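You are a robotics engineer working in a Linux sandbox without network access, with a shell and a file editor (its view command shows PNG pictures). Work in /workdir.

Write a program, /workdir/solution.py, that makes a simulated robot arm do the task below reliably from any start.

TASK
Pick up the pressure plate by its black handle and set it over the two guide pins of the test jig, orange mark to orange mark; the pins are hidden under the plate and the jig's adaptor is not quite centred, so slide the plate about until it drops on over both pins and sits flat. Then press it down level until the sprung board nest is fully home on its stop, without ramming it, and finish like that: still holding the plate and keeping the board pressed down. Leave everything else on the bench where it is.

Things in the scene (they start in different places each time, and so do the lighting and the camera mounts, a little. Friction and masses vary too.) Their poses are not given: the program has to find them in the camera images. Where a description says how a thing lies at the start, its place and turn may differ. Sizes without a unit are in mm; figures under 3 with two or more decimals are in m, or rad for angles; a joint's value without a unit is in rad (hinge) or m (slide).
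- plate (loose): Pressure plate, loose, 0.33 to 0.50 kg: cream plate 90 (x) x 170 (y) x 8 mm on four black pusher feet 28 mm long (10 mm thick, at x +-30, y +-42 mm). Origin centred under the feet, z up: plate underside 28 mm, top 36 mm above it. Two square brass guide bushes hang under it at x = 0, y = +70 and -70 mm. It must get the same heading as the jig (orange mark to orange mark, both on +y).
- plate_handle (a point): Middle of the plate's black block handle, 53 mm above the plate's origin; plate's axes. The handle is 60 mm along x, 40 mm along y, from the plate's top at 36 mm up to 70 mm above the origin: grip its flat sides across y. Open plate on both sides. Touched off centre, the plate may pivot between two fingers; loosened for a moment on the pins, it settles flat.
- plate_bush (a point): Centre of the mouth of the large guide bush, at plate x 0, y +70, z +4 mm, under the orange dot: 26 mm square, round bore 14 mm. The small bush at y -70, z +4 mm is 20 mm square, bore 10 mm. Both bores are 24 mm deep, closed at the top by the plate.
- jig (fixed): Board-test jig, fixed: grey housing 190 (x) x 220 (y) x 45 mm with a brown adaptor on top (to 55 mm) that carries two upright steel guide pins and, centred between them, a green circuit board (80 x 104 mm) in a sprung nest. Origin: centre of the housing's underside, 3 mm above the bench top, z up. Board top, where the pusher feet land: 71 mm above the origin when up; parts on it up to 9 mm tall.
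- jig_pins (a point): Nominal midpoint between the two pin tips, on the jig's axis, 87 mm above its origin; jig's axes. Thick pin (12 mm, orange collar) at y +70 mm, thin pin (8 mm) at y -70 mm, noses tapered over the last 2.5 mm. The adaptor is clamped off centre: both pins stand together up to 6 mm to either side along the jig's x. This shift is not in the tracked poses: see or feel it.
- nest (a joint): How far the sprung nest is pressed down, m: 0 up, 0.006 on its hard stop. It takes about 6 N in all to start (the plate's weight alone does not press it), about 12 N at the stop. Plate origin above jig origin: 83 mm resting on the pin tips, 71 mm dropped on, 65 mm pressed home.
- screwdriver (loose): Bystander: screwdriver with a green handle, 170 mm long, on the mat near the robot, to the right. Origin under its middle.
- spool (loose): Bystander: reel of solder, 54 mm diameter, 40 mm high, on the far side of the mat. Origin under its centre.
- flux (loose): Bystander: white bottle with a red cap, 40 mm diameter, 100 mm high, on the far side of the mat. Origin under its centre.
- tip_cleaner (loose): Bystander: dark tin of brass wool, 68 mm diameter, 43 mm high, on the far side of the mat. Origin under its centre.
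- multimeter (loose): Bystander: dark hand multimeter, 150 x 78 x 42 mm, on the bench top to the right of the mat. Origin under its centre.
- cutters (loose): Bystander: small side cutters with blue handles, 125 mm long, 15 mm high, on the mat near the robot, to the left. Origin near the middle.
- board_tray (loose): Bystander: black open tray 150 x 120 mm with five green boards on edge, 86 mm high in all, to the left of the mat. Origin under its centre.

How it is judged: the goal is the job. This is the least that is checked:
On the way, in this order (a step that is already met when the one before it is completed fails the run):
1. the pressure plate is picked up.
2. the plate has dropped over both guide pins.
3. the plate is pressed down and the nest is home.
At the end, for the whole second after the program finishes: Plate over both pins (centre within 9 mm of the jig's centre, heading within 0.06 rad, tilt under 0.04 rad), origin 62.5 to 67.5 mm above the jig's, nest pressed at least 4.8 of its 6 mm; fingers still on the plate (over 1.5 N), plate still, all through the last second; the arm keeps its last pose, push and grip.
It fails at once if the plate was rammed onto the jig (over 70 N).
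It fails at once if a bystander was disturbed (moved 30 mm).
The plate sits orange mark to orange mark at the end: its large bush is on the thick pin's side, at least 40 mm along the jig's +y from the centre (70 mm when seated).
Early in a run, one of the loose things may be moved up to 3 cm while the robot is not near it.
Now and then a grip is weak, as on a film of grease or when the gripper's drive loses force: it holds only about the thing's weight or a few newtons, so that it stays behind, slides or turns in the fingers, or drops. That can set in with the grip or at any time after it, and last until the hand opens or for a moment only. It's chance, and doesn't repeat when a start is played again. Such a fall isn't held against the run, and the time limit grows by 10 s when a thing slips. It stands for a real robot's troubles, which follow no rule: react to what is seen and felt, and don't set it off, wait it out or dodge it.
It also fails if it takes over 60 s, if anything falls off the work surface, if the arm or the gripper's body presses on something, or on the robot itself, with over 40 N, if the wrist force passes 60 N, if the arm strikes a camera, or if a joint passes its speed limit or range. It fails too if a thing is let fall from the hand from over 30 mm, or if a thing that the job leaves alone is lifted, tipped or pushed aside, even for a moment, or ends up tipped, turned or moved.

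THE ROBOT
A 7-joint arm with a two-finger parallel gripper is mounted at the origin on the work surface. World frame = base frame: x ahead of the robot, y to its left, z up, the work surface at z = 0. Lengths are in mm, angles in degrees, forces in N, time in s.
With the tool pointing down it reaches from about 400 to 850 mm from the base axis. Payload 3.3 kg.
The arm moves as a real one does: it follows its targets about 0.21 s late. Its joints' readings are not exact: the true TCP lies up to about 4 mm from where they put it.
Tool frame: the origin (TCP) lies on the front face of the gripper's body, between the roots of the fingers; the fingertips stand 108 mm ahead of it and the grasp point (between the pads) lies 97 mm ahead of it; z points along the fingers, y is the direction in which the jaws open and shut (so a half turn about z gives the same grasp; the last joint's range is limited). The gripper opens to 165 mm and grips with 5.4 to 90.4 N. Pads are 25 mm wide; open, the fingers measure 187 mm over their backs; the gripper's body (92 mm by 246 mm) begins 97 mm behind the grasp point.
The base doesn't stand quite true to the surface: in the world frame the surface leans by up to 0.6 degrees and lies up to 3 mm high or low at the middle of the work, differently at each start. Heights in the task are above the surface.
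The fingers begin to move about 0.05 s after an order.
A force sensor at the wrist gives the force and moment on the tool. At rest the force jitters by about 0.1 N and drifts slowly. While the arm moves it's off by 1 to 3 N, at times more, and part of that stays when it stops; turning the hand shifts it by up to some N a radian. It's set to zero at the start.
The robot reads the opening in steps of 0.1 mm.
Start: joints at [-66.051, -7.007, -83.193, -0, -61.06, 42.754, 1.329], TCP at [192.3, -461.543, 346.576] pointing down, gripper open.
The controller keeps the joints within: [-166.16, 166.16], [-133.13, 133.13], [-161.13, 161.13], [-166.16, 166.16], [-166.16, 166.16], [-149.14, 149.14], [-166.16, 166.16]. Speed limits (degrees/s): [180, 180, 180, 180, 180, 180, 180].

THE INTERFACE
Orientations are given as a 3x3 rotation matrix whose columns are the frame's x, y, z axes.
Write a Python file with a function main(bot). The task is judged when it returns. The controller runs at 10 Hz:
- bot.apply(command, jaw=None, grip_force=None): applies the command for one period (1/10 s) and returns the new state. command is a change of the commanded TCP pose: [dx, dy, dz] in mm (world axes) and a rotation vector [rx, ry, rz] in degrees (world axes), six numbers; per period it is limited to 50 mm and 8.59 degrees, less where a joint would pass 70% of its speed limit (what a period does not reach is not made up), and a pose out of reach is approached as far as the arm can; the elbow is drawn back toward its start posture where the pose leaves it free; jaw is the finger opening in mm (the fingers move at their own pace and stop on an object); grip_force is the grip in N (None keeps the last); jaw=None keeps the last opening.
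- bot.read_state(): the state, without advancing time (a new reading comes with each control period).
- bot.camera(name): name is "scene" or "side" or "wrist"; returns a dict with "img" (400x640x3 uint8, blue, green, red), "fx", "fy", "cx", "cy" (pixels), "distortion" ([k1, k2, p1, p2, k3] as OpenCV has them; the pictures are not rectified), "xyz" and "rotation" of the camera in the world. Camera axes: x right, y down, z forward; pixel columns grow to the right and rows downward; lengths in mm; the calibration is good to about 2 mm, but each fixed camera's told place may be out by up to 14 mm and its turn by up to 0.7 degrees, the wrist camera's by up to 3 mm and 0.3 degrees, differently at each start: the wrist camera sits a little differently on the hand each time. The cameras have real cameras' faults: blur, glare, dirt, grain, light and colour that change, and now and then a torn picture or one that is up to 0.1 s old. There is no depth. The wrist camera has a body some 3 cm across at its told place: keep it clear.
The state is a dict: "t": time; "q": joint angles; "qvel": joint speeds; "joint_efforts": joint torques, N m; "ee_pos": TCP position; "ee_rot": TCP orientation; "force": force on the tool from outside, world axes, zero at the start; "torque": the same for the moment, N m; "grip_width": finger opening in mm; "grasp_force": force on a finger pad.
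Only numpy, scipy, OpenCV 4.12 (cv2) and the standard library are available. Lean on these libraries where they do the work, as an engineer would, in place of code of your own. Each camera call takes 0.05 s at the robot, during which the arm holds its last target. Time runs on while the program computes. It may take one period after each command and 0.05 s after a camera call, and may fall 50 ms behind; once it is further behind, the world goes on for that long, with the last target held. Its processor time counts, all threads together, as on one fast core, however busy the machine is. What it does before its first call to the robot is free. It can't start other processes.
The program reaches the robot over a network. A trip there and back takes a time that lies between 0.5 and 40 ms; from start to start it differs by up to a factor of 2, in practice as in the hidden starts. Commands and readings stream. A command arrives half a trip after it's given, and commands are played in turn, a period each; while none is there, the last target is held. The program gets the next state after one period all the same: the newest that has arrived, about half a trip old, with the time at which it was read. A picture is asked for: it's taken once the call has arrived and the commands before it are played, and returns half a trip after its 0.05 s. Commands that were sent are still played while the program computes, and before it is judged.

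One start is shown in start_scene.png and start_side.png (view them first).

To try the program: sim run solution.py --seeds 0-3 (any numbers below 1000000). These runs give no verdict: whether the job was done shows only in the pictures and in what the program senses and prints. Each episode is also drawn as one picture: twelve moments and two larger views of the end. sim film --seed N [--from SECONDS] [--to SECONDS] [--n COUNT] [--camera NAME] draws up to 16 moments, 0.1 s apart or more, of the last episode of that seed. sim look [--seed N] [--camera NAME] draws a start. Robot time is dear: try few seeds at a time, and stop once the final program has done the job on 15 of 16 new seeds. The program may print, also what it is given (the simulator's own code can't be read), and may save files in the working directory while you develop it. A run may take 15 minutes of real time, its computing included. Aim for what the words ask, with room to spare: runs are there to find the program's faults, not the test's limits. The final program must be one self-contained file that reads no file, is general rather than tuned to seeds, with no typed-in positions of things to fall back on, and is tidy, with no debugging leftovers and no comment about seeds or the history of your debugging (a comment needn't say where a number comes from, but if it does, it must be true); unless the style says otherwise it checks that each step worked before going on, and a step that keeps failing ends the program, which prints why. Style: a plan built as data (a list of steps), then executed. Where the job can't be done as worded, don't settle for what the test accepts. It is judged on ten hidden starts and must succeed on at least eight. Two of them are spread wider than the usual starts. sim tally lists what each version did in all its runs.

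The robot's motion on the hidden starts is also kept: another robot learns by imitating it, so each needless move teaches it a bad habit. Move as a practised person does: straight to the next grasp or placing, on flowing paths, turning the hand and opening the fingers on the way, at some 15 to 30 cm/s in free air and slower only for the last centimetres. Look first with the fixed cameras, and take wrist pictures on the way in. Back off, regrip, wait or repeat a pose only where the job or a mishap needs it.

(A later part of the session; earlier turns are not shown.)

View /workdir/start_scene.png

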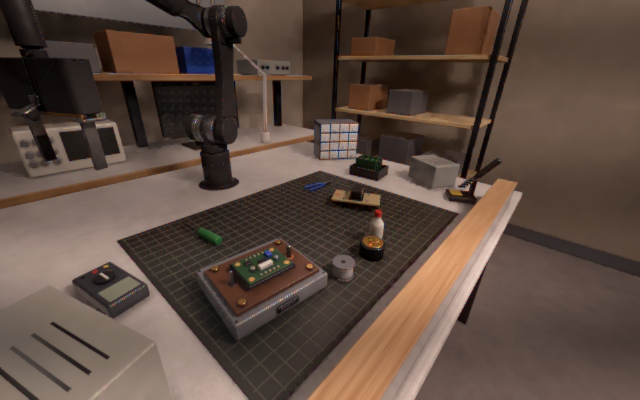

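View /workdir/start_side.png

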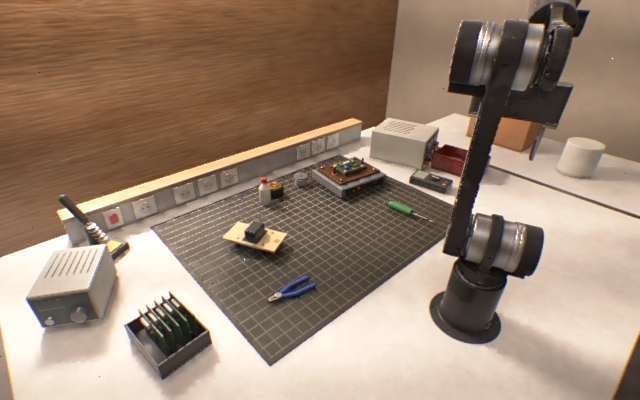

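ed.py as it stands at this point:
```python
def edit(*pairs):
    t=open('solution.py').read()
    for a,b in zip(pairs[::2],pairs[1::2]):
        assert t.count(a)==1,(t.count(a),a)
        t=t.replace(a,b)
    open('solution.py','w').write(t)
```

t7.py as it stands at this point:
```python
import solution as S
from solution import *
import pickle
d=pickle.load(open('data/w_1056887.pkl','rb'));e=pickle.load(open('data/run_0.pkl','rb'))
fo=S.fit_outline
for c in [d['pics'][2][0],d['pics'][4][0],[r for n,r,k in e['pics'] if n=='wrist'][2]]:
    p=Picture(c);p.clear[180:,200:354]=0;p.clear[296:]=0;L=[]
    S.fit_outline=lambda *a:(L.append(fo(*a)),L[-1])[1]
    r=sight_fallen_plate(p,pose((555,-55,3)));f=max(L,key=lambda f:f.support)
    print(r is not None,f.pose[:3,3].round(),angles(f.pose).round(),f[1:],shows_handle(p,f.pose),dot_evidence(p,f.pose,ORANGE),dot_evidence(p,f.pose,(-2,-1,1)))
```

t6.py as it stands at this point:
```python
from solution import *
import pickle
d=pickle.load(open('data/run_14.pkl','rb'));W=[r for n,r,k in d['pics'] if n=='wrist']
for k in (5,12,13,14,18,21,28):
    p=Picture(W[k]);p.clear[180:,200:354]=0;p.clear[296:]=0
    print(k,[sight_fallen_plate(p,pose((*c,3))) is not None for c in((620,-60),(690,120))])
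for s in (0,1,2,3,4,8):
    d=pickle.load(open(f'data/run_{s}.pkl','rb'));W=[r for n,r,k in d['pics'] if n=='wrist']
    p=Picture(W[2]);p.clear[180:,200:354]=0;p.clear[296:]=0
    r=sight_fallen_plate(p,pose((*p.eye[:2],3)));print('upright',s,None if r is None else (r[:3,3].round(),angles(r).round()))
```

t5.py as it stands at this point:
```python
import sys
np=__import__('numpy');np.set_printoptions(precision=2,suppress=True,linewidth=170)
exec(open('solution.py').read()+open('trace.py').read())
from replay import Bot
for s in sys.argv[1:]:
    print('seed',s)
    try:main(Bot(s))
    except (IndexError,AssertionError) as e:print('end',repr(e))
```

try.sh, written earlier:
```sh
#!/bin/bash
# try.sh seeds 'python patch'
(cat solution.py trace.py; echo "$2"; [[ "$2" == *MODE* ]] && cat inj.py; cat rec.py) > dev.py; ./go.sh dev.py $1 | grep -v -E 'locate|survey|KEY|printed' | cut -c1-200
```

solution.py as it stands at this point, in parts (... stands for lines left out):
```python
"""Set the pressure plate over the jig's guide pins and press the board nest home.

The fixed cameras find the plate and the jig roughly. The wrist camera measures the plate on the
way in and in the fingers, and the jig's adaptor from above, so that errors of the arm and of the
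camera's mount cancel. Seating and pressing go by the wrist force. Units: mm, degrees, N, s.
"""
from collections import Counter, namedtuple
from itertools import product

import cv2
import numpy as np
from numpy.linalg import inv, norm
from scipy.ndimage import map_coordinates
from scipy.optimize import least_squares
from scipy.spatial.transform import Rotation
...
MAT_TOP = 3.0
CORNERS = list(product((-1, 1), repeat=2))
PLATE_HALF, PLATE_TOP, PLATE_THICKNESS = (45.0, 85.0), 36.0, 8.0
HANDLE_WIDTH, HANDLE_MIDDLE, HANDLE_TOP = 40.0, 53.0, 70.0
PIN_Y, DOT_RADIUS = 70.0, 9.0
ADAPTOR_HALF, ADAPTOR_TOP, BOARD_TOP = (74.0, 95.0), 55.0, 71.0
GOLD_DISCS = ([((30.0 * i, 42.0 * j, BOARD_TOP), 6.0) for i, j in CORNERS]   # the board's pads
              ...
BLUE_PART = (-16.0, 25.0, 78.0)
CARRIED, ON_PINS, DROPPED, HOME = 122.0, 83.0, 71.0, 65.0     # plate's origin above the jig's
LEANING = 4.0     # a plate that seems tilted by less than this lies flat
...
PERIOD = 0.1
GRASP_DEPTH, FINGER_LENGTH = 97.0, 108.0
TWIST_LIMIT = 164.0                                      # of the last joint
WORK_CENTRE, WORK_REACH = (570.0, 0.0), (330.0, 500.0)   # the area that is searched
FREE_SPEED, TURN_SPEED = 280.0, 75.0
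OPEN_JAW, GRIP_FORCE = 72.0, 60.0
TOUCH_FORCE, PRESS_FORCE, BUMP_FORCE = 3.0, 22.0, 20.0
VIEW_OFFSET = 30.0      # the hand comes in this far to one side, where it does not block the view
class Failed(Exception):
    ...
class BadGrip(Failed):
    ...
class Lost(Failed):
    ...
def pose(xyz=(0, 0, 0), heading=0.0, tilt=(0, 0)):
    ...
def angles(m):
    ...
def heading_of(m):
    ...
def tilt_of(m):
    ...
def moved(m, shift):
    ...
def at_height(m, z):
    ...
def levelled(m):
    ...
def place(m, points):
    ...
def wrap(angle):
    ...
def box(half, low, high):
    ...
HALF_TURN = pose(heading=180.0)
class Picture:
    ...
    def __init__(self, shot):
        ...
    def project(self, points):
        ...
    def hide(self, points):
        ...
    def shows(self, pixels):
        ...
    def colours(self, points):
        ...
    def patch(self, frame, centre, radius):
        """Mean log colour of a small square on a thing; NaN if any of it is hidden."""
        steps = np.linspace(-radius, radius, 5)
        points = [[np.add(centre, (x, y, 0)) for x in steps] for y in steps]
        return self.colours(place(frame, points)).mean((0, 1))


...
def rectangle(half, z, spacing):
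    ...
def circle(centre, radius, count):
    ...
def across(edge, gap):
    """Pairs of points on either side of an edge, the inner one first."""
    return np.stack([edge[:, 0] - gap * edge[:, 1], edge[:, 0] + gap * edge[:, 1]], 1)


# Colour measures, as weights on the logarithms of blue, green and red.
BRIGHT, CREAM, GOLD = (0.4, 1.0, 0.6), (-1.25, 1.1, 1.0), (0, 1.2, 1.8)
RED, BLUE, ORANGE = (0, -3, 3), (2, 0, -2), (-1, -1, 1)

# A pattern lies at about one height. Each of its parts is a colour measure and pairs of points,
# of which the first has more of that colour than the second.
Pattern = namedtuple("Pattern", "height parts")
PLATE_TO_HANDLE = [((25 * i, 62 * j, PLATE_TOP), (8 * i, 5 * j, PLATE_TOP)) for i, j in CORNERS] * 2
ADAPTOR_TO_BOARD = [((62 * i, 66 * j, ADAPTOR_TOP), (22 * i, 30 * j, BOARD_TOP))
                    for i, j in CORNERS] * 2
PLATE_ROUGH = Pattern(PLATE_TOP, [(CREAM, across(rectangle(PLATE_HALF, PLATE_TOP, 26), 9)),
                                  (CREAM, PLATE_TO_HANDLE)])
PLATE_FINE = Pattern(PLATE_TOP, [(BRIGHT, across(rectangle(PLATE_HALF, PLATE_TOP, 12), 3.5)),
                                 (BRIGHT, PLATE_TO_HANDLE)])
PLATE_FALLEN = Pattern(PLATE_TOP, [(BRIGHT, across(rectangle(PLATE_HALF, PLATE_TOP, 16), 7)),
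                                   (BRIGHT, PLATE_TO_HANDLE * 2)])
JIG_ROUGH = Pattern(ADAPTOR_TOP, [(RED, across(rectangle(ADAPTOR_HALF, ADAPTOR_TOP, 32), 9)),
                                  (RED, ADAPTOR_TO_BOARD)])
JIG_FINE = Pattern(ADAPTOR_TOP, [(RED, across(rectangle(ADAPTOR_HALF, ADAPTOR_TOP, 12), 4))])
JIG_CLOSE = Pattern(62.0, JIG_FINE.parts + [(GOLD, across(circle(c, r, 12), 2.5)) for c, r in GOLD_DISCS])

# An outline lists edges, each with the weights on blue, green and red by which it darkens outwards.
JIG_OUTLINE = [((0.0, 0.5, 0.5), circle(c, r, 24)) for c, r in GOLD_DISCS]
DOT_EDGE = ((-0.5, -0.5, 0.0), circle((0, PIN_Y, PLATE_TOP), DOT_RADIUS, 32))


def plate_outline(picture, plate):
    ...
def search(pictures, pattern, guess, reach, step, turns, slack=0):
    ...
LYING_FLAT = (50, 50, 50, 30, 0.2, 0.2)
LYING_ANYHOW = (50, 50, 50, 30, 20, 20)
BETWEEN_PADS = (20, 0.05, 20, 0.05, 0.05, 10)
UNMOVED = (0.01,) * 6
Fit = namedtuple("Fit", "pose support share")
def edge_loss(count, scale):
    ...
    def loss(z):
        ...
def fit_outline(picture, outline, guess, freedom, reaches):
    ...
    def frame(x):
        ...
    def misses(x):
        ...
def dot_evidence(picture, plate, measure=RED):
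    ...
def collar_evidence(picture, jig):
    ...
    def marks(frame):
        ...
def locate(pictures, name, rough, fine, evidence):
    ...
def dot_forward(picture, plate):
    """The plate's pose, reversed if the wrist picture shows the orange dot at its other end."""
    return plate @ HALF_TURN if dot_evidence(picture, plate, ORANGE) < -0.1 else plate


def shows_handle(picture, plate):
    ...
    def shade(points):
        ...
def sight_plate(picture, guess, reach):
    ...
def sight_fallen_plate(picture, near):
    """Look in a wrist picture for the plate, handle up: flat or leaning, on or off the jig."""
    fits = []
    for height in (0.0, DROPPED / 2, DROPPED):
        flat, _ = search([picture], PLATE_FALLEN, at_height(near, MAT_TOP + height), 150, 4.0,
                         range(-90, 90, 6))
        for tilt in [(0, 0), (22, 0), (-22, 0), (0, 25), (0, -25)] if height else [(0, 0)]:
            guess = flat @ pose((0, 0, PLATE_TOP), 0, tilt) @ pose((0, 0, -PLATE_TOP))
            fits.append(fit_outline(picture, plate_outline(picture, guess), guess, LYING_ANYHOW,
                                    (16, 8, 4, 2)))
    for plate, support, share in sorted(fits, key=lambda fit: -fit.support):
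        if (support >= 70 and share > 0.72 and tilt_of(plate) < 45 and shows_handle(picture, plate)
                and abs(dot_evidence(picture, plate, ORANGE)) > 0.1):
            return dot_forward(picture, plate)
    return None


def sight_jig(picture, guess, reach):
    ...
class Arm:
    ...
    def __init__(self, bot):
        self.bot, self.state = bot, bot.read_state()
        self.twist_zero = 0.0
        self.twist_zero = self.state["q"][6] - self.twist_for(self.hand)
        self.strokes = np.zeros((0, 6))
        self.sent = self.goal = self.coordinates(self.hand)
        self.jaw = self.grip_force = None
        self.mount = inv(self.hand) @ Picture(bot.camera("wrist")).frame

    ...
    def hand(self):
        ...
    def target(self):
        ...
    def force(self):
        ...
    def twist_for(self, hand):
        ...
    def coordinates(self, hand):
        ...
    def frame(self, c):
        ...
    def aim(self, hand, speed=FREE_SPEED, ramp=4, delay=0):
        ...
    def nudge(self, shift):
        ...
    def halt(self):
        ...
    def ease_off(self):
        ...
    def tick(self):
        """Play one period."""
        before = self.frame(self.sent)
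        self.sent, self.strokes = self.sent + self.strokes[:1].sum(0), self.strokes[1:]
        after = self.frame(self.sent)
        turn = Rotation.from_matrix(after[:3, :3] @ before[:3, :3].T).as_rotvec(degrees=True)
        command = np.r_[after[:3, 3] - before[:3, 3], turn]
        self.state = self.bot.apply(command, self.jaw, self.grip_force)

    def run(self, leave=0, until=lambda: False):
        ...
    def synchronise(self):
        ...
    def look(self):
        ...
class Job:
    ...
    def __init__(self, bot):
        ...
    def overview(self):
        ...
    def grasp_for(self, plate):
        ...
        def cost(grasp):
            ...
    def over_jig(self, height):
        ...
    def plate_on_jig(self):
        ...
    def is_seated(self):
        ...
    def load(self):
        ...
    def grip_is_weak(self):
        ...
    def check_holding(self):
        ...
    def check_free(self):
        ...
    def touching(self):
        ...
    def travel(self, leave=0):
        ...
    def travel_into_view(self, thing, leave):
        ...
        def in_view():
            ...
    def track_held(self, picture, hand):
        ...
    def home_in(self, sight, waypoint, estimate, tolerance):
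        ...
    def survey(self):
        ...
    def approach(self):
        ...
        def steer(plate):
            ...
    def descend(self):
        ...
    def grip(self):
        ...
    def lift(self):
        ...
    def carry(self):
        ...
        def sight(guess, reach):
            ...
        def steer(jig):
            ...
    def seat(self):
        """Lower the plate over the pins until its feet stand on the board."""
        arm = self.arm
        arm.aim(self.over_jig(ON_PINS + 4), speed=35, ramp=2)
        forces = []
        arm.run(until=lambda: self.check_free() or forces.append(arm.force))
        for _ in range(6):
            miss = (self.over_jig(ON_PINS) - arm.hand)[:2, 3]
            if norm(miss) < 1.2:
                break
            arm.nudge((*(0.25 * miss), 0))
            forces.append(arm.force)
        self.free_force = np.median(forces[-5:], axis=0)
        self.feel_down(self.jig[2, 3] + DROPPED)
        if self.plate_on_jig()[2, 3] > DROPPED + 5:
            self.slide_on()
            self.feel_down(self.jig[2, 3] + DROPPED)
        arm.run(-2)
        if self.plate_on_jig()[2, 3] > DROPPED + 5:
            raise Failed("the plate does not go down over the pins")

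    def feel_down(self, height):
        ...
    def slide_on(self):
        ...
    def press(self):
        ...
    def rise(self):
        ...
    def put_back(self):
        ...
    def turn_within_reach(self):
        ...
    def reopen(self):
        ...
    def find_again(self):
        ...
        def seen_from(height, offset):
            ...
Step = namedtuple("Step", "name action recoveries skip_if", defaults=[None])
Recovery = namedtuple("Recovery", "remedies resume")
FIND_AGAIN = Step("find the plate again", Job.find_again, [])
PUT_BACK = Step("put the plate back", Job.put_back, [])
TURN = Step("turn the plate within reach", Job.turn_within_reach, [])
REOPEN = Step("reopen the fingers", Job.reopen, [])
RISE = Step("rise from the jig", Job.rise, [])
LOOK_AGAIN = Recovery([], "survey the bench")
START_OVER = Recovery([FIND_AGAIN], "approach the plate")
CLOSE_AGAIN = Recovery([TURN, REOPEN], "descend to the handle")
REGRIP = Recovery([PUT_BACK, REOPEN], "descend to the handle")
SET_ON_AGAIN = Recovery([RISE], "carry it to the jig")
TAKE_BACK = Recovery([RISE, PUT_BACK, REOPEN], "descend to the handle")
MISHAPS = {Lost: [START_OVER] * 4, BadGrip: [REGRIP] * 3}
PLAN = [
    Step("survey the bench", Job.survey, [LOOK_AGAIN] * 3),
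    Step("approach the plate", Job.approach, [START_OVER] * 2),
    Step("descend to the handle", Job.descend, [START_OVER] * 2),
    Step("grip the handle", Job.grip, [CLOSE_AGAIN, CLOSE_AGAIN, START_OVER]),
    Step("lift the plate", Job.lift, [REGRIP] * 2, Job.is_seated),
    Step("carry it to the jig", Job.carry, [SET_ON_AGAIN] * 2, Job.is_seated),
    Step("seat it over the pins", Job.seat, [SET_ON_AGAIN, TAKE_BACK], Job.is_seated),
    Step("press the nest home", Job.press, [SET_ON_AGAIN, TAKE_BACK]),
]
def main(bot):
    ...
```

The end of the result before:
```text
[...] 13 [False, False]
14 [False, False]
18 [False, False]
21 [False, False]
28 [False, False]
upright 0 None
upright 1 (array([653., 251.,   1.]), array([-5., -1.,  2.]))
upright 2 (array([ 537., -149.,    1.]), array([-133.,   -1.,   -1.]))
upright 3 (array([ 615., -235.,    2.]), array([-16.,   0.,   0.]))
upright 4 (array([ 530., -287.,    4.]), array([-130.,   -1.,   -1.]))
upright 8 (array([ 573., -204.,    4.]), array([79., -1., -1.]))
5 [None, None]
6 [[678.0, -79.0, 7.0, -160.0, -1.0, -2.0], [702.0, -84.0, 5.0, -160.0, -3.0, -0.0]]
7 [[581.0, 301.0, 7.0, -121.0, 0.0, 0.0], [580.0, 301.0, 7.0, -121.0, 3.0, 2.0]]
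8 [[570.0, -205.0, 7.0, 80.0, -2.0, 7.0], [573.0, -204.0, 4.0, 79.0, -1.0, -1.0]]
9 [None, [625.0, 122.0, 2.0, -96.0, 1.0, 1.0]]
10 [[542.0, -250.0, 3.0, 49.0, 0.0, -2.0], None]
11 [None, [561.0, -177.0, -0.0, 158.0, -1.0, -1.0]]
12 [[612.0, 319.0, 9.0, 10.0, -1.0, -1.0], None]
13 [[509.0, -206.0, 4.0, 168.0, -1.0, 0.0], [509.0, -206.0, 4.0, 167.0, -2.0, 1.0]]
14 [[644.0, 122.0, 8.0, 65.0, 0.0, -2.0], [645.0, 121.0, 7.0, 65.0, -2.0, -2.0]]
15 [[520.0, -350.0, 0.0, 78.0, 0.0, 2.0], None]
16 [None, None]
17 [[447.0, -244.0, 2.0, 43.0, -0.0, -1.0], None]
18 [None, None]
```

```bash
cd /workdir; python3 - <<'E'
from ed import edit
t=open('solution.py').read()
edit("(2, 0, -2), (-1, -1, 1)","(2, 0, -2), (-2, 0, 2)",
"dot_evidence(picture, plate, ORANGE) < -0.1 else","dot_evidence(picture, plate, ORANGE) < -DOT_PLAIN else",
"ORANGE)) > 0.1):","ORANGE)) > DOT_PLAIN):",
"\n# A pattern lies at","DOT_PLAIN = 0.16     # the least contrast in ORANGE that is taken for the plate's dot\n\n# A pattern lies at",
t[t.index("        for tilt in [(0, 0), (22, 0)"):t.index("        if (support >= 70")],
'''        leanings = [(0, 0), (22, 0), (-22, 0), (0, 25), (0, -25)] if height else []
        for tilt, freedom in [((0, 0), LYING_FLAT)] + [(tilt, LYING_ANYHOW) for tilt in leanings]:
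            guess = flat @ pose((0, 0, PLATE_TOP), 0, tilt) @ pose((0, 0, -PLATE_TOP))
            fits.append(fit_outline(picture, plate_outline(picture, guess), guess, freedom, (16, 8, 4, 2)))
    fits.sort(key=lambda fit: -fit.support * (1.15 if tilt_of(fit.pose) < 1 else 1))   # flat is likelier
    for plate, support, share in fits:
''',
"import Counter, namedtuple","import Counter, deque, namedtuple",
"        self.jaw = self.grip_force = None\n","        self.jaw = self.grip_force = None\n        self.recent_forces = deque(maxlen=5)\n",
"self.jaw, self.grip_force)\n","self.jaw, self.grip_force)\n        self.recent_forces.append(self.force)\n",
'''        forces = []
        arm.run(until=lambda: self.check_free() or forces.append(arm.force))
''','''        self.travel()
''',"            forces.append(arm.force)\n","",
"np.median(forces[-5:], axis=0)","np.median(arm.recent_forces, axis=0)")
E
python3 t7.py; python3 t6.py | head -8
cat >> trace.py <<'E'
_de=dot_evidence
def dot_forward(p,m,_f=dot_forward):
    _sup.append('dot %.2f'%_de(p,m,ORANGE));return _f(p,m)
E
./try.sh 100-107 "" | grep -v -E "drawn|approach the plate q7|descend to the handle q7|lift the plate q7"
```

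```text
True [557. -61.  15.] [-73.   0.   2.] (117, np.float64(0.823943661971831)) True 0.21056842803955078 0.21056842803955078
True [557. -62.  12.] [-73.   0.   0.] (118, np.float64(0.7972972972972973)) True 0.24149131774902344 0.24149131774902344
True [554. -45.  11.] [-73.   0.   0.] (100, np.float64(0.7246376811594203)) True 0.32514190673828125 0.32514190673828125
5 [False, False]
12 [False, False]
13 [False, False]
14 [False, False]
18 [False, False]
21 [False, False]
28 [False, False]
upright 0 (array([554., -45.,  11.]), array([-73.,   0.,   0.]))
seed 100: ran (13.13 s, 0.05 s of it while the program computed)
  peaks (forces smoothed over 0.04 s; joint_speed as a share of its limit): {'wrist_N': 16.78, 'joint_speed': 0.29}
          sight_plate [ 570.9 -274.4    0.8 -176.3   -0.1   -0.1] ['184:0.96', 'dot 1.33']
          sight_plate [ 570.2 -276.7    3.3 -176.8   -0.     0. ] ['133:1.00', 'dot 0.86']
          sight_plate [ 569.8 -278.1    2.9 -176.9   -0.     0. ] ['132:0.96', 'dot 0.83']
      [3.9] grip the handle q7 -28 F [-1.4  0.1  3.9] held [   0.9    0.3 -151.6   -0.    -0.    -0.3] rel [ 114.5 -509.5   -0.1 -162.9   -0.     0. ]
          sight_jig [601.  231.5   3.9 -15.3   0.    0. ] ['112:0.81', '114:0.83', '84:0.61', '118:0.84', '118:0.98']
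          sight_jig [601.9 231.5   3.4 -15.6   0.    0. ] ['84:0.61', '115:0.82', '48:1.00']
      [7.7] carry it to the jig q7 -143 F [-0.3  0.1 -4.4] held [   0.9    0.3 -151.6   -0.    -0.    -0.3] rel [ -1.5   0.4 102.3   0.1  -0.    0.1]
      [10.0] seat it over the pins q7 -143 F [-1.5 -0.1  2.7] held [   0.9    0.3 -151.6   -0.    -0.    -0.3] rel [ 0.3  0.6 69.5  0.1 -0.  -0. ]
      [11.8] press the nest home q7 -143 F [-3.2 -0.5 16.8] held [   0.9    0.3 -151.6   -0.    -0.    -0.3] rel [ 0.6  0.6 63.6  0.1  0.  -0.1]
    Done: the plate is over both pins and pressed home with 21 N.
seed 101: ran (14.47 s, 0.05 s of it while the program computed)
  peaks (forces smoothed over 0.04 s; joint_speed as a share of its limit): {'wrist_N': 17.29, 'joint_speed': 0.51}
          sight_plate [ 471.7   84.4    1.3 -118.8   -0.    -0. ] ['116:0.96', 'dot -0.03']
          sight_plate [ 471.6   84.1    0.4 -118.8    0.    -0. ] ['104:0.90', 'dot -0.05']
          sight_plate [ 471.    84.9    0.5 -118.7    0.    -0. ] ['110:0.89', 'dot 0.00']
      [5.5] grip the handle q7 131 F [-0.6  0.1  5. ] held [   2.2    0.5 -151.6 -179.7   -0.1   -0.2] rel [ -94.5  312.1   -2.6 -122.7    0.    -0. ]
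          sight_jig [ 574.  -214.8    4.8    4.3    0.     0. ] ['111:0.90', '111:0.90', '86:0.69', '102:0.82', '103:0.82']
          sight_jig [ 572.9 -215.1    5.3    3.5    0.     0. ] ['81:0.65', '84:0.69', '48:1.00']
      [8.9] carry it to the jig q7 -23 F [-0.4 -0.6 -4.4] held [   2.2    0.5 -151.6 -179.7   -0.1   -0.2] rel [  1.1   0.5 103.6   0.4  -0.1  -0.2]
      [11.4] seat it over the pins q7 -23 F [-1.9  0.7  2.2] held [   2.2    0.5 -151.6 -179.7   -0.1   -0.2] rel [-0.3  0.  68.6 -0.1 -0.1 -0. ]
      [13.2] press the nest home q7 -23 F [-5.3  2.2 16.5] held [   2.2    0.5 -151.6 -179.7   -0.1   -0.2] rel [-0.4 -0.  62.5  0.  -0.1 -0. ]
    Done: the plate is over both pins and pressed home with 21 N.
seed 102: ran (13.9 s, 0.05 s of it while the program computed)
  peaks (forces smoothed over 0.04 s; joint_speed as a share of its limit): {'wrist_N': 17.74, 'joint_speed': 0.25}
          sight_plate [ 507.8 -229.3   -3.7   22.2    0.    -0. ] ['193:0.99', 'dot 1.63']
          sight_plate [ 485.2 -233.7   -3.6   21.9   -0.     0. ] ['92:1.00', 'dot 0.00']
          sight_plate None ['44:1.00']
          sight_plate [ 484.5 -233.9   -3.6   21.6   -0.    -0. ] ['89:1.00', 'dot 0.00']
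          sight_plate [ 484.4 -234.    -3.7   21.8   -0.     0. ] ['95:1.00', 'dot 0.00']
          sight_plate [ 484.7 -235.1   -4.    21.8   -0.    -0. ] ['116:0.91', 'dot 0.00']
      [4.8] grip the handle q7 -47 F [-0.4  0.5  4.7] held [  -0.5    0.1 -151.5 -179.9   -0.1   -0.3] rel [ -74.  -408.5   -7.1   28.7   -0.    -0. ]
          sight_jig [612.9 173.2   1.3  -6.4   0.    0. ] ['110:0.87', '108:0.85', '122:0.96', '117:0.92', '135:0.94']
          sight_jig [612.5 172.3   0.8  -6.6   0.    0. ] ['117:0.92', '116:0.91', '48:1.00']
      [8.2] carry it to the jig q7 23 F [ 0.2 -0.  -3.1] held [  -0.5    0.1 -151.5 -179.9   -0.1   -0.3] rel [ -0.8  -0.4 104.6   0.2  -0.    0.1]
      [10.8] seat it over the pins q7 24 F [-1.4 -0.5  3.3] held [  -0.5    0.1 -151.5 -179.9   -0.1   -0.3] rel [ 0.2 -0.  68.  -0.   0.  -0. ]
      [12.6] press the nest home q7 24 F [-4.1 -1.1 17.3] held [  -0.5    0.1 -151.5 -179.9   -0.1   -0.3] rel [ 0.3 -0.  62.1 -0.   0.  -0.1]
    Done: the plate is over both pins and pressed home with 21 N.
seed 103: ran (15.23 s, 0.06 s of it while the program computed)
  peaks (forces smoothed over 0.04 s; joint_speed as a share of its limit): {'wrist_N': 17.45, 'joint_speed': 0.18}
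          sight_plate [434.4 264.4   0.1  91.7   0.1  -0.1] ['171:0.94', 'dot 0.53']
          sight_plate [436.  264.2  -0.1  91.5  -0.   -0. ] ['90:1.00', 'dot 0.00']
          sight_plate [436.7 263.9   0.2  91.4   0.    0. ] ['122:0.97', 'dot 0.00']
      [5.6] grip the handle q7 -59 F [-1.4 -0.4  4.2] held [   0.1    1.8 -151.  -179.9   -0.1   -0.2] rel [-44.8 537.5  -2.8  79.5   0.    0. ]
          sight_jig [ 608.5 -284.8   -0.    12.4    0.     0. ] ['126:1.00', '125:1.00', '104:0.83', '110:0.88', '116:0.93']
          sight_jig [ 608.5 -283.7    2.4   12.6    0.     0. ] ['101:0.80', '105:0.84', '48:1.00']
      [9.8] carry it to the jig q7 -36 F [-0.9  0.2 -2.7] held [   0.1    1.8 -151.  -179.9   -0.1   -0.2] rel [ -0.5  -0.3 102.   -0.1   0.    0. ]
      [12.1] seat it over the pins q7 -36 F [-1.7  0.6  2.7] held [   0.1    1.8 -151.  -179.9   -0.1   -0.2] rel [ 0.3 -0.1 69.1  0.1 -0.  -0. ]
      [13.9] press the nest home q7 -36 F [-4.   1.6 16.8] held [   0.1    1.8 -151.  -179.9   -0.1   -0.2] rel [ 0.3 -0.2 63.1 -0.  -0.  -0.1]
    Done: the plate is over both pins and pressed home with 20 N.
seed 104: ran (14.12 s, 0.05 s of it while the program computed)
  peaks (forces smoothed over 0.04 s; joint_speed as a share of its limit): {'wrist_N': 17.83, 'joint_speed': 0.16}
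          sight_plate [ 527.3 -193.6    1.5  -54.2   -0.    -0. ] ['110:1.00', 'dot 0.00']
          sight_plate [ 527.2 -194.2    1.6  -54.2    0.     0. ] ['92:1.00', 'dot -0.07']
          sight_plate [ 526.9 -194.     1.1  -54.3    0.1    0. ] ['120:0.97', 'dot 0.00']
      [4.6] grip the handle q7 35 F [-0.3  0.5  3.8] held [   2.7    0.2 -151.6  179.9    0.    -0.5] rel [  17.4 -421.7   -1.9  -42.9    0.     0. ]
          sight_jig [611.8 216.7   4.5 -12.5   0.    0. ] ['120:0.97', '117:0.94', '101:0.81', '101:0.81', '96:1.00']
          sight_jig [612.1 215.6   4.8 -12.6   0.    0. ] ['103:0.83', '98:0.79', '48:1.00']
      [8.4] carry it to the jig q7 33 F [-0.4 -0.3 -3.5] held [   2.7    0.2 -151.6  179.9    0.    -0.5] rel [ -0.9  -0.7 102.9  -0.1  -0.1   0.1]
      [11.0] seat it over the pins q7 33 F [-1.6 -0.5  3.2] held [   2.7    0.2 -151.6  179.9    0.    -0.5] rel [ 0.5 -0.7 68.9  0.   0.  -0. ]
      [12.8] press the nest home q7 33 F [-4.8 -1.9 17. ] held [   2.7    0.2 -151.6  179.9    0.    -0.5] rel [ 0.6 -0.6 62.8  0.   0.  -0. ]
    Done: the plate is over both pins and pressed home with 20 N.
seed 105: ran (14.44 s, 0.05 s of it while the program computed)
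  peaks (forces smoothed over 0.04 s; joint_speed as a share of its limit): {'wrist_N': 17.21, 'joint_speed': 0.24}
          sight_plate [ 505.6 -291.     8.8  -88.7   -0.    -0. ] ['102:0.92', 'dot 0.47']
          sight_plate [ 505.7 -290.9    7.7  -88.7   -0.    -0. ] ['106:0.97', 'dot 0.00']
          sight_plate [ 503.6 -291.5    6.9  -88.3    0.    -0. ] ['92:0.76', 'dot 0.00']
      [4.1] grip the handle q7 60 F [ 0.8 -0.2  2.6] held [   1.3    3.4 -152.5 -179.8    0.1   -0.3] rel [-100.5 -561.4    3.9  -89.4    0.    -0. ]
          sight_jig [604.  275.1   5.9   0.9   0.    0. ] ['95:0.79', '88:0.73', '16:0.13', '105:0.86', '96:0.96']
          sight_jig [604.9 274.    6.4   0.7   0.    0. ] ['105:0.86', '107:0.88', '48:1.00']
      [8.4] carry it to the jig q7 25 F [-0.6 -0.4 -3.9] held [   0.5    3.4 -155.7 -179.7    0.1    0.3] rel [-2.  -0.1 97.5 -0.1 -0.2  0.1]
      [11.1] seat it over the pins q7 25 F [-1.5  3.1  3.5] held [   0.5    3.4 -155.7 -179.7    0.1    0.3] rel [ 0.7 -1.5 70.2  0.  -0.1  0.1]
      [13.1] press the nest home q7 25 F [-2.   4.1 16.4] held [   0.5    3.4 -155.7 -179.7    0.1    0.3] rel [ 0.9 -1.6 64.2  0.  -0.1  0. ]
    Done: the plate is over both pins and pressed home with 20 N.
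seed 106: ran (15.72 s, 0.05 s of it while the program computed)
  peaks (forces smoothed over 0.04 s; joint_speed as a share of its limit): {'wrist_N': 16.99, 'joint_speed': 0.32}
          sight_plate [669.5 205.   10.2 172.3  -0.    0. ] ['151:0.98', 'dot 1.15']
          sight_plate [670.8 204.5   5.2 171.6   0.   -0. ] ['95:1.00', 'dot 0.00']
          sight_plate [671.2 204.5   5.  171.4  -0.   -0. ] ['118:0.95', 'dot 0.00']
      [5.7] grip the handle q7 -154 F [-0.4 -0.9  2.6] held [   2.2    1.  -153.9 -179.9   -0.1   -0.3] rel [111.2 457.5   2.  171.4  -0.   -0. ]
          sight_jig [ 560.9 -246.2    3.9   -1.2    0.     0. ] ['120:0.97', '117:0.95', '95:0.77', '104:0.84', '94:0.98']
          sight_jig [ 561.2 -245.7    4.8   -1.1    0.     0. ] ['104:0.84', '105:0.85', '48:1.00']
      [10.2] carry it to the jig q7 -21 F [-0.1  0.4 -4.4] held [   2.2    1.  -153.9 -179.9   -0.1   -0.3] rel [  0.1   0.5 102.4   0.1   0.   -0.1]
      [12.7] seat it over the pins q7 -21 F [-1.6  0.3  2.1] held [   2.2    1.  -153.9 -179.9   -0.1   -0.3] rel [ 0.1 -0.2 68.2  0.1 -0.  -0. ]
      [14.4] press the nest home q7 -21 F [-5.4  1.1 16.6] held [   2.2    1.  -153.9 -179.9   -0.1   -0.3] rel [-0.  -0.2 62.2  0.  -0.  -0. ]
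    Done: the plate is over both pins and pressed home with 21 N.
seed 107: ran (12.93 s, 0.06 s of it while the program computed)
  peaks (forces smoothed over 0.04 s; joint_speed as a share of its limit): {'wrist_N': 17.82, 'joint_speed': 0.15}
          sight_plate [ 535.8 -283.6    3.4  -61.2   -0.    -0. ] ['140:1.00', 'dot 1.55']
          sight_plate [ 535.7 -284.2    2.7  -61.4    0.     0. ] ['90:1.00', 'dot 0.00']
          sight_plate [ 534.8 -284.8    1.7  -61.2   -0.    -0. ] ['109:0.87', 'dot 0.00']
      [4.1] grip the handle q7 35 F [-0.   0.6  2.9] held [   1.1    1.3 -152.6 -180.    -0.1   -0.2] rel [-142.8 -469.2   -1.4  -69.2   -0.    -0. ]
          sight_jig [608.1 197.2   0.1   8.6   0.    0. ] ['102:0.82', '96:0.77', '88:0.70', '86:0.69', '96:1.00']
          sight_jig [609.  196.    1.8   8.5   0.    0. ] ['84:0.67', '84:0.67', '48:1.00']
      [7.5] carry it to the jig q7 11 F [ 0.9  0.1 -2.9] held [   1.1    1.3 -152.6 -180.    -0.1   -0.2] rel [ -1.3   0.4 102.8  -0.   -0.    0. ]
      [9.8] seat it over the pins q7 11 F [-0.5 -0.4  2.8] held [   1.1    1.3 -152.6 -180.    -0.1   -0.2] rel [-0.2 -0.1 68.9  0.  -0.  -0. ]
      [11.6] press the nest home q7 11 F [-2.8 -1.4 17.6] held [   1.1    1.3 -152.6 -180.    -0.1   -0.2] rel [ 0.2  0.  63.   0.  -0.  -0.1]
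    Done: the plate is over both pins and pressed home with 21 N.
8 run
```

```bash
cd /workdir; python3 - <<'E'
from ed import edit
edit('''on a thing; NaN if any of it is hidden."""''','''on a thing; NaN if most of it is hidden."""''',
'''        points = [[np.add(centre, (x, y, 0)) for x in steps] for y in steps]
        return self.colours(place(frame, points)).mean((0, 1))
''','''        points = [np.add(centre, (x, y, 0)) for x, y in product(steps, steps)]
        seen = self.colours(place(frame, [points]))[0]
        return np.nanmean(seen, 0) if np.isfinite(seen).mean() >= 0.4 else np.full(3, np.nan)
''')
E
python3 t5.py 101 102 103 104 105 106 107 | grep -o -E "seed [0-9]+|dot -?[0-9.]+" | tr '\n' ' '; echo; awk 'length>105{print FILENAME": "FNR": "length}' solution.py; wc -l solution.py; sed -n '/^class Job/,$p' solution.py
```

```text
seed 101 dot 1.35 dot 1.32 dot 1.37 seed 102 dot 1.63 dot 0.00 dot 0.00 dot -0.01 dot 0.70 seed 103 dot 0.53 dot 0.00 dot 1.21 seed 104 dot 0.00 dot -0.05 dot 1.99 seed 105 dot 0.47 dot 0.00 dot 0.01 seed 106 dot 1.15 dot 0.00 dot 1.82 seed 107 dot 1.55 dot 0.00 dot 1.12 
solution.py: 199: 106
solution.py: 370: 107
solution.py: 834: 106
909 solution.py
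class Job:
    """The steps of the job and what is known between them."""

    def __init__(self, bot):
        self.bot, self.arm = bot, Arm(bot)
        self.jig = self.plate = None    # in the world, as last known
        self.parking = None             # the plate's place on the mat
        self.held = None                # the plate in the hand's frame, while it is held
        self.free_force = np.zeros(3)   # the wrist force with the plate hanging free

    # What is known and felt.

    def overview(self):
        return [Picture(self.bot.camera(name)) for name in ("scene", "side")]

    def grasp_for(self, plate):
        """The hand's pose on the handle: of the two ways round, the one that suits the last joint."""
        plate = levelled(plate) if tilt_of(plate) < LEANING else plate
        now = self.arm.goal[3]

        def cost(grasp):
            pick, put = (self.arm.twist_for(m @ grasp) for m in (plate, self.jig))
            return (abs(pick - now) + abs(put - pick) + 40 * max(abs(pick) - TWIST_LIMIT + 4, 0)
                    + 2000 * (abs(put) > TWIST_LIMIT - 8))
        return plate @ min((pose((0, 0, HANDLE_MIDDLE + GRASP_DEPTH), h) for h in (0, 180)), key=cost)

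    def over_jig(self, height):
        """The hand's pose that holds the plate in line with the pins at this height."""
        return moved(self.jig, (0, 0, height)) @ inv(self.held)

    def plate_on_jig(self):
        """The held plate's pose in the jig's frame."""
        return inv(self.jig) @ self.arm.hand @ self.held

    def is_seated(self):
        """Whether the held plate is down over the pins already, as it may be after a drop."""
        on = self.plate_on_jig()
        return norm(on[:2, 3]) < 2.5 and on[2, 3] < DROPPED + 3 and abs(heading_of(on)) < 2

    def load(self):
        """The upward force on the held plate."""
        return self.arm.force[2] - self.free_force[2]

    def grip_is_weak(self):
        return self.arm.state["grasp_force"] < 0.7 * GRIP_FORCE

    def check_holding(self):
        if self.held is None:
            return
        if self.arm.state["grip_width"] < HANDLE_WIDTH - 5:
            self.held = None
            raise Lost("the plate has left the fingers")
        if self.arm.state["grasp_force"] > 0.5:
            self.plate = self.arm.hand @ self.held

    def check_free(self):
        self.check_holding()
        if norm(self.arm.force) > BUMP_FORCE:
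            self.arm.ease_off()
            raise Failed("the hand met something on its way")

    def touching(self):
        self.check_holding()
        return self.load() > TOUCH_FORCE

    def travel(self, leave=0):
        self.arm.run(leave, until=self.check_free)

    def travel_into_view(self, thing, leave):
        """Travel until little of the way is left and the thing is not behind the camera's bracket."""
        def in_view():
            self.check_free()
            x, y = (inv(self.arm.hand) @ thing)[:2, 3]
            return x < (40 if abs(y) > 130 else 0)

        self.travel(leave + 1)
        self.arm.run(-2, until=in_view)

    def track_held(self, picture, hand):
        """Follow the plate if it has plainly moved in the fingers; return whether it has."""
        expected = hand @ self.held
        outline = plate_outline(picture, expected)
        still = fit_outline(picture, outline, expected, UNMOVED, (2,))
        slid = fit_outline(picture, outline, expected, BETWEEN_PADS, (14, 5, 2))
        change = inv(expected) @ slid.pose
        plain = slid.share > 0.6 and slid.support > 1.5 * still.support
        if plain and (norm(change[:3, 3]) > 2.5 or tilt_of(change) > 3):
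            self.held = self.held @ change
            return True
        return False

    def home_in(self, sight, waypoint, estimate, tolerance):
        """Measure a thing on the way in and steer to it, until two sightings in a row agree."""
        last = None
        for _ in range(6):
            seen = sight(estimate, 54 if last is None else 24)
            if seen is None or abs(seen[2, 3] - estimate[2, 3]) > 16:
                last = None
                self.travel(min(len(self.arm.strokes), 2) - 2)
                continue
            if last is not None:
                gap = inv(last) @ seen
                if norm(gap[:2, 3]) < tolerance and abs(gap[2, 3]) < 6 and abs(heading_of(gap)) < 2:
                    # A picture that is late on the way down puts the thing too low.
                    return at_height(seen, max(seen[2, 3], (seen[2, 3] + last[2, 3]) / 2))
            last = estimate = seen
            waypoint(seen)
        return None

    # The steps.

    def survey(self):
        pictures = self.overview()
        self.jig = locate(pictures, "jig", JIG_ROUGH, JIG_FINE, collar_evidence)
        for picture in pictures:
            picture.hide(place(self.jig, box(ADAPTOR_HALF, 30, BOARD_TOP)))
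        self.plate = locate(pictures, "plate", PLATE_ROUGH, PLATE_FINE, dot_evidence)

    def approach(self):
        """Bring the open fingers to just above the handle."""
        arm = self.arm

        def steer(plate):
            grasp = self.grasp_for(plate)
            if abs(arm.coordinates(grasp)[3] - arm.goal[3]) > 45:     # turn while still high up
                arm.aim(at_height(grasp, arm.goal[2]))
                self.travel(3)
            arm.aim(grasp @ pose((0, 0, 45)), speed=170)
            self.travel(3)

        arm.jaw = OPEN_JAW
        arm.aim(self.grasp_for(self.plate) @ pose((VIEW_OFFSET, 0, 110)))
        self.travel_into_view(self.plate, 5)
        plate = self.home_in(lambda *where: sight_plate(arm.look()[0], *where), steer, self.plate, 6)
        if plate is None:
            raise Lost("the wrist camera does not show the plate where it was expected")
        self.plate = plate

    def descend(self):
        """Lower the fingers to either side of the handle."""
        arm = self.arm
        grasp = self.grasp_for(self.plate)
        arm.aim(grasp @ pose((0, 0, -2)), speed=90)
        if arm.run(-1, until=lambda: arm.force[2] > 8):
            arm.ease_off()
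            if arm.hand[2, 3] > grasp[2, 3] + 8:
                raise Lost("the fingers met something above the handle's middle")

    def grip(self):
        """Close on the handle and measure how the plate sits in the hand."""
        arm = self.arm
        arm.jaw, arm.grip_force = 0.0, GRIP_FORCE
        arm.run(-6, until=lambda: arm.state["grip_width"] < HANDLE_WIDTH + 0.3)
        arm.run(-1)
        picture, hand = arm.look()
        arm.tick()
        if abs(arm.state["grip_width"] - HANDLE_WIDTH) > 8:
            raise Lost(f"the fingers closed to {arm.state['grip_width']:.0f} mm, not on the handle")
        if self.grip_is_weak() or arm.state["grip_width"] > HANDLE_WIDTH + 0.8:
            raise Failed("the grip is weak or askew")
        plate = sight_plate(picture, self.plate, 21)
        if plate is None:
            raise Failed("the wrist camera does not show the plate between the fingers")
        arm.synchronise()
        self.plate, self.held = plate, inv(hand) @ plate
        if self.parking is None:
            self.parking = levelled(plate)

    def lift(self):
        arm = self.arm
        arm.aim(moved(arm.target, (0, 0, MAT_TOP + CARRIED - self.plate[2, 3])), speed=220, ramp=5)
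        self.travel(3)
        slid = self.track_held(*arm.look())
        self.check_holding()
        if slid or self.grip_is_weak():
            raise BadGrip("the plate slips in the fingers")

    def carry(self):
        """Bring the plate in line with the pins, a little above them."""
        arm = self.arm

        def sight(guess, reach):
            picture, hand = arm.look()
            self.check_holding()
            if self.track_held(picture, hand) and tilt_of(self.held) > 15:
                raise BadGrip("the plate has turned in the fingers")
            picture.hide(place(hand @ self.held, box(np.add(PLATE_HALF, 2), 26, PLATE_TOP)))
            return sight_jig(picture, guess, reach)

        def steer(jig):
            self.jig = jig
            above = self.over_jig(ON_PINS + 12)
            if abs(arm.twist_for(above)) > TWIST_LIMIT:
                raise BadGrip("the last joint cannot turn the plate far enough in this grip")
            arm.aim(at_height(above, arm.goal[2]), speed=150, ramp=3)
            sideways = len(arm.strokes)
            arm.aim(above, speed=50, ramp=3, delay=max(sideways - 4, 0))
            self.travel(len(arm.strokes) - sideways - 2)

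        arm.aim(self.over_jig(CARRIED) @ pose((VIEW_OFFSET, 0, 0)))
        self.travel_into_view(self.jig, 5)
        jig = self.home_in(sight, steer, self.jig, 2.5)
        if jig is None:
            raise Failed("the wrist camera does not show the jig's adaptor")
        self.jig = jig

    def seat(self):
        """Lower the plate over the pins until its feet stand on the board."""
        arm = self.arm
        arm.aim(self.over_jig(ON_PINS + 4), speed=35, ramp=2)
        self.travel()
        for _ in range(6):
            miss = (self.over_jig(ON_PINS) - arm.hand)[:2, 3]
            if norm(miss) < 1.2:
                break
            arm.nudge((*(0.25 * miss), 0))
        self.free_force = np.median(arm.recent_forces, axis=0)
        self.feel_down(self.jig[2, 3] + DROPPED)
        if self.plate_on_jig()[2, 3] > DROPPED + 5:
            self.slide_on()
            self.feel_down(self.jig[2, 3] + DROPPED)
        arm.run(-2)
        if self.plate_on_jig()[2, 3] > DROPPED + 5:
            raise Failed("the plate does not go down over the pins")

    def feel_down(self, height):
        """Lower the held plate until it is borne, which is expected with its origin at this height."""
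        arm = self.arm
        drop = (arm.target @ self.held)[2, 3] - height
        arm.aim(moved(arm.target, (0, 0, -max(drop, 0))), speed=14, ramp=1)
        if not arm.run(until=self.touching):
            arm.aim(moved(arm.target, (0, 0, -15)), speed=6, ramp=1)
            arm.run(until=self.touching)
        arm.ease_off()

    def slide_on(self):
        """Slide the plate lightly over the pins' tips in a widening spiral until it drops on.

        Once it dips or catches on the pins' tapered noses, it is left to follow their push.
        """
        arm = self.arm
        arm.run(-2)
        top, centre, turn, caught = arm.hand[2, 3], arm.target[:2, 3], 0.0, 0
        while self.plate_on_jig()[2, 3] > ON_PINS - 7:
            self.check_holding()
            sideways, radius = (arm.force - self.free_force)[:2], 1.5 + 0.4 * turn
            if radius > 8 or caught > 30:
                raise Failed("the plate does not drop on over the pins")
            if caught:
                caught += 1
                shift = np.clip(0.15 * sideways, -0.7, 0.7)
            elif arm.hand[2, 3] < top - 0.8 or norm(sideways) > 6:
                caught = 1
                shift = (arm.hand - arm.target)[:2, 3]
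            else:
                turn += 0.9 / radius
                shift = centre + radius * np.array([np.cos(turn), np.sin(turn)]) - arm.target[:2, 3]
            push = 10 if caught else 6
            arm.nudge((*shift, -0.7 if self.load() < 1.5 else 0.04 * (self.load() - push)))

    def press(self):
        """Press the nest on to its stop, and check that it is there."""
        arm = self.arm
        arm.aim(moved(arm.target, (0, 0, HOME - DROPPED - 0.5)), speed=9, ramp=2)
        if arm.run(until=lambda: self.load() > PRESS_FORCE - 4):
            arm.halt()
        steady, height = 0, arm.hand[2, 3]
        for _ in range(60):
            self.check_holding()
            excess = self.load() - PRESS_FORCE
            sinking, height = arm.hand[2, 3] < height - 0.15, arm.hand[2, 3]
            steady = steady + 1 if abs(excess) < 4 and not sinking else 0
            if steady == 3 or self.plate_on_jig()[2, 3] < HOME - 30:
                break
            gain = 0.06 if sinking else 0.035
            arm.nudge((0, 0, 0 if steady else np.clip(gain * excess, -0.7, 0.7)))
        self.track_held(*arm.look())
        arm.tick()
        seated = self.plate_on_jig()
        if self.load() < PRESS_FORCE - 6:
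            raise Failed(f"the push has reached only {self.load():.0f} N")
        if not -8 < seated[2, 3] - HOME < 4 or tilt_of(seated) > 3.5:
            raise Failed(f"the plate stands {seated[2, 3] - HOME:.1f} mm from home, "
                         f"tilted by {tilt_of(seated):.1f} degrees")

    # The steps that follow a mishap.

    def rise(self):
        """Lift the held plate clear of the pins."""
        arm = self.arm
        arm.halt()
        arm.aim(at_height(arm.target, self.over_jig(CARRIED)[2, 3]), speed=100)
        arm.run(2, until=self.check_holding)

    def put_back(self):
        """Stand the plate on the mat where it came from."""
        arm = self.arm
        arm.halt()
        above = moved(self.parking, (0, 0, 15)) @ inv(self.held)
        if norm((above - arm.target)[:2, 3]) > 20:
            arm.aim(at_height(above, self.over_jig(CARRIED)[2, 3]))
            self.travel(2)
        arm.aim(above, speed=150)
        if arm.run(-2, until=lambda: self.check_holding() or arm.force[2] > 5):
            arm.ease_off()
        else:
            self.free_force = arm.force
            self.feel_down(self.parking[2, 3])
        self.plate, self.held = self.parking, None

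    def turn_within_reach(self):
        """If the last joint's range keeps the pads from lying square on the handle, turn the plate."""
        arm = self.arm
        twist = arm.twist_for(self.grasp_for(self.plate))
        if abs(twist) > TWIST_LIMIT:
            turn = pose(heading=twist - np.sign(twist) * (TWIST_LIMIT - 5))
            arm.aim(arm.target @ turn, ramp=3)
            self.travel(-1)
            self.plate = self.plate @ turn

    def reopen(self):
        """Open the fingers and see how the plate stands between them."""
        arm = self.arm
        arm.jaw = OPEN_JAW
        arm.run(-3)
        plate = sight_plate(arm.look()[0], self.plate, 30)
        if plate is None:
            raise Lost("the wrist camera does not show the plate under the hand")
        self.plate = plate

    def find_again(self):
        """Look for the plate from above: where it was last known, then where the fixed cameras see it."""
        arm = self.arm

        def seen_from(height, offset):
            arm.aim(pose((*self.plate[:2, 3], height), heading_of(arm.target)) @ pose((offset, 0, 0)))
            self.travel(-2)
            return sight_fallen_plate(arm.look()[0], levelled(self.plate))

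        arm.halt()
        arm.jaw, self.held = OPEN_JAW, None
        arm.run(-2)
        arm.aim(at_height(arm.target, max(arm.goal[2], 290.0)))
        arm.run(2)
        plate = seen_from(300.0, 50.0)
        if plate is None:
            plate = seen_from(380.0, 100.0)
        if plate is None:
            self.plate = locate(self.overview(), "plate", PLATE_ROUGH, PLATE_FINE, dot_evidence)
            plate = seen_from(320.0, 70.0)
        if plate is None:
            raise Failed("the plate is nowhere to be seen with its handle up")
        self.plate = plate


# ---------------------------------------------------------------- the plan

# When a step fails, a recovery's remedies are carried out and the plan is taken up again at resume.
# A step lists its recoveries for the first, second, ... failure; after the last the program gives up.
# A lost plate and a bad grip have their own recovery in whichever step they show.
Step = namedtuple("Step", "name action recoveries skip_if", defaults=[None])
Recovery = namedtuple("Recovery", "remedies resume")

FIND_AGAIN = Step("find the plate again", Job.find_again, [])
PUT_BACK = Step("put the plate back", Job.put_back, [])
TURN = Step("turn the plate within reach", Job.turn_within_reach, [])
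REOPEN = Step("reopen the fingers", Job.reopen, [])
RISE = Step("rise from the jig", Job.rise, [])

LOOK_AGAIN = Recovery([], "survey the bench")
START_OVER = Recovery([FIND_AGAIN], "approach the plate")
CLOSE_AGAIN = Recovery([TURN, REOPEN], "descend to the handle")
REGRIP = Recovery([PUT_BACK, REOPEN], "descend to the handle")
SET_ON_AGAIN = Recovery([RISE], "carry it to the jig")
TAKE_BACK = Recovery([RISE, PUT_BACK, REOPEN], "descend to the handle")
MISHAPS = {Lost: [START_OVER] * 4, BadGrip: [REGRIP] * 3}

PLAN = [
    Step("survey the bench", Job.survey, [LOOK_AGAIN] * 3),
    Step("approach the plate", Job.approach, [START_OVER] * 2),
    Step("descend to the handle", Job.descend, [START_OVER] * 2),
    Step("grip the handle", Job.grip, [CLOSE_AGAIN, CLOSE_AGAIN, START_OVER]),
    Step("lift the plate", Job.lift, [REGRIP] * 2, Job.is_seated),
    Step("carry it to the jig", Job.carry, [SET_ON_AGAIN] * 2, Job.is_seated),
    Step("seat it over the pins", Job.seat, [SET_ON_AGAIN, TAKE_BACK], Job.is_seated),
    Step("press the nest home", Job.press, [SET_ON_AGAIN, TAKE_BACK]),
]


def main(bot):
    job, failures, todo = Job(bot), Counter(), list(PLAN)
    while todo:
        step = todo.pop(0)
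        if step.skip_if and step.skip_if(job):
            continue
        try:
            step.action(job)
        except Failed as failure:
            print(f"{job.arm.state['t']:.1f} s, {step.name}: {failure}")
            recoveries, kind = MISHAPS.get(type(failure), step.recoveries), (step.name, type(failure))
            if failures[kind] == len(recoveries):
                print(f"Giving up: cannot {step.name}.")
                return
            remedies, resume = recoveries[failures[kind]]
            failures[kind] += 1
            todo = remedies + PLAN[[s.name for s in PLAN].index(resume):]
    print(f"Done: the plate is over both pins and pressed home with {job.load():.0f} N.")
```

```bash
cd /workdir; python3 - <<'E'
from ed import edit
edit('''        if self.plate_on_jig()[2, 3] > DROPPED + 5:
            self.slide_on()
''','''        if self.stands_high():
            self.track_held(*arm.look())      # it may only have slid down in the fingers
        if self.stands_high():
            self.slide_on()
''','''        if self.plate_on_jig()[2, 3] > DROPPED + 5:
            raise''','''        if self.stands_high():
            raise''',
"while self.plate_on_jig()[2, 3] > ON_PINS - 7:","while self.stands_high():",
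'''    def load(self):''','''    def stands_high(self):
        """Whether the held plate is nearer its height on the pins' tips than on the board."""
        return self.plate_on_jig()[2, 3] > DROPPED + 5

    def load(self):''',
"JIG_CLOSE = Pattern(62.0, JIG_FINE.parts + [(GOLD, across(circle(c, r, 12), 2.5)) for c, r in GOLD_DISCS])",
"JIG_CLOSE = Pattern(62.0, [(GOLD, across(circle(c, r, 12), 2.5)) for c, r in GOLD_DISCS]\n                    + JIG_FINE.parts)",
"            fits.append(fit_outline(picture, plate_outline(picture, guess), guess, freedom, (16, 8, 4, 2)))",
"            outline = plate_outline(picture, guess)\n            fits.append(fit_outline(picture, outline, guess, freedom, (16, 8, 4, 2)))",
"Look for the plate from above: where it was last known, then where the fixed cameras see it.","Look down for the plate where it was last known, then where the fixed cameras see it.",
"# (bearing" if False else "Whether the held plate is nearer its height on the pins' tips than on the board.","Whether the held plate is still well above the board, as it is on the pins' tips.")
E
./try.sh 17 "MODE='drop';WHEN=lambda st,k:k>=25 and st['s']['ee_pos'][2]<264" | grep -v sight_
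./try.sh 19 "_sj=sight_jig
def sight_jig(*a):
    r=_sj(*a);return None if r is None else r@pose((-5,-3,0))" | grep -v sight_
```

```text
seed 17: ran (17.73 s, 0.39 s of it while the program computed)
  peaks (forces smoothed over 0.04 s; joint_speed as a share of its limit): {'wrist_N': 30.01, 'joint_speed': 0.3}
      [2.4] approach the plate q7 -71 F [ 0.   0.8 -0.1] held None rel None
      [3.3] descend to the handle q7 -71 F [-0.5 -0.6 -0.4] held None rel None
      [3.9] grip the handle q7 -71 F [-1.1  0.4  6.1] held [   1.    -0.1 -150.8 -179.9   -0.    -0.3] rel [-113.8 -455.4   -0.2   46.9    0.     0. ]
      [4.8] lift the plate q7 -70 F [-0.4  0.  -3.2] held [   1.    -0.1 -150.8 -179.9   -0.    -0.3] rel [-112.7 -455.8   87.5   46.9    0.    -0.1]
      [7.3] carry it to the jig q7 25 F [ 0.3  0.9 -4.6] held [   1.    -0.1 -150.8 -179.9   -0.    -0.3] rel [ -1.8  -0.6 102.3   0.2   0.1  -0.1]
    INJECT at [589.67 204.59 262.85]
      [8.5] seat it over the pins q7 25 F [1.1 8.1 9.2] held None rel None
    8.5 s, seat it over the pins: the plate has left the fingers
      [11.1] approach the plate q7 25 F [0.5 0.5 0.7] held None rel None
      [12.0] descend to the handle q7 25 F [ 0.1 -0.1  0.3] held None rel None
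      [12.6] grip the handle q7 25 F [ 0.  -1.6  2.4] held None rel None
    12.6 s, grip the handle: the grip is weak or askew
      [13.4] descend to the handle q7 25 F [-0.4 -0.2  0.1] held None rel None
      [14.0] grip the handle q7 25 F [-0.7  0.3  0.3] held [  -0.2    0.9 -146.9 -179.8    0.    -0. ] rel [ 0.6 -0.7 70.5 -0.  -0.   0. ]
      [16.4] press the nest home q7 25 F [-6.3 -0.9 29.7] held [  -0.2    0.9 -146.9 -179.8    0.    -0. ] rel [ 0.7 -0.6 64.1 -0.   0.  -0. ]
    Done: the plate is over both pins and pressed home with 20 N.
seed 17 drawn, picture: /workdir/pics/film_62_17.png
1 run
seed 19: ran (18.81 s, 0.05 s of it while the program computed)
  peaks (forces smoothed over 0.04 s; joint_speed as a share of its limit): {'wrist_N': 17.34, 'joint_speed': 0.28}
      [4.5] approach the plate q7 62 F [-0.1  0.5 -0. ] held None rel None
      [5.5] descend to the handle q7 61 F [ 0.2  0.1 -0.6] held None rel None
      [6.1] grip the handle q7 61 F [-0.8 -0.5  2.5] held [   1.1   -1.3 -153.  -179.9   -0.1   -0.2] rel [111.4 389.7   0.4 -35.7   0.   -0. ]
      [7.0] lift the plate q7 61 F [ 1.8  0.1 -4.5] held [   1.1   -1.3 -153.  -179.9   -0.1   -0.2] rel [112.5 390.5  87.8 -35.7   0.1  -0.1]
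      [9.7] carry it to the jig q7 -19 F [ 0.2  0.1 -4.4] held [   1.1   -1.3 -153.  -179.9   -0.1   -0.2] rel [  0.7  -0.2 102.8   0.1  -0.1  -0.2]
       SLIDE from [-0.2 -0.1 79.6  0.  -0.   0. ]
       SLIDE to [ 3.1  3.1 75.8  0.  -0.1 -0.1]
      [15.9] seat it over the pins q7 -18 F [ 1.3 -1.9  2.6] held [   1.1   -1.3 -153.  -179.9   -0.1   -0.2] rel [ 3.2  3.3 67.5 -0.  -0.1 -0. ]
      [17.5] press the nest home q7 -18 F [-1.7 -1.5 17.2] held [   1.1   -1.3 -153.  -179.9   -0.1   -0.2] rel [ 3.2  3.3 61.9 -0.  -0.1  0. ]
    Done: the plate is over both pins and pressed home with 22 N.
seed 19 drawn, picture: /workdir/pics/film_63_19.png
1 run
```

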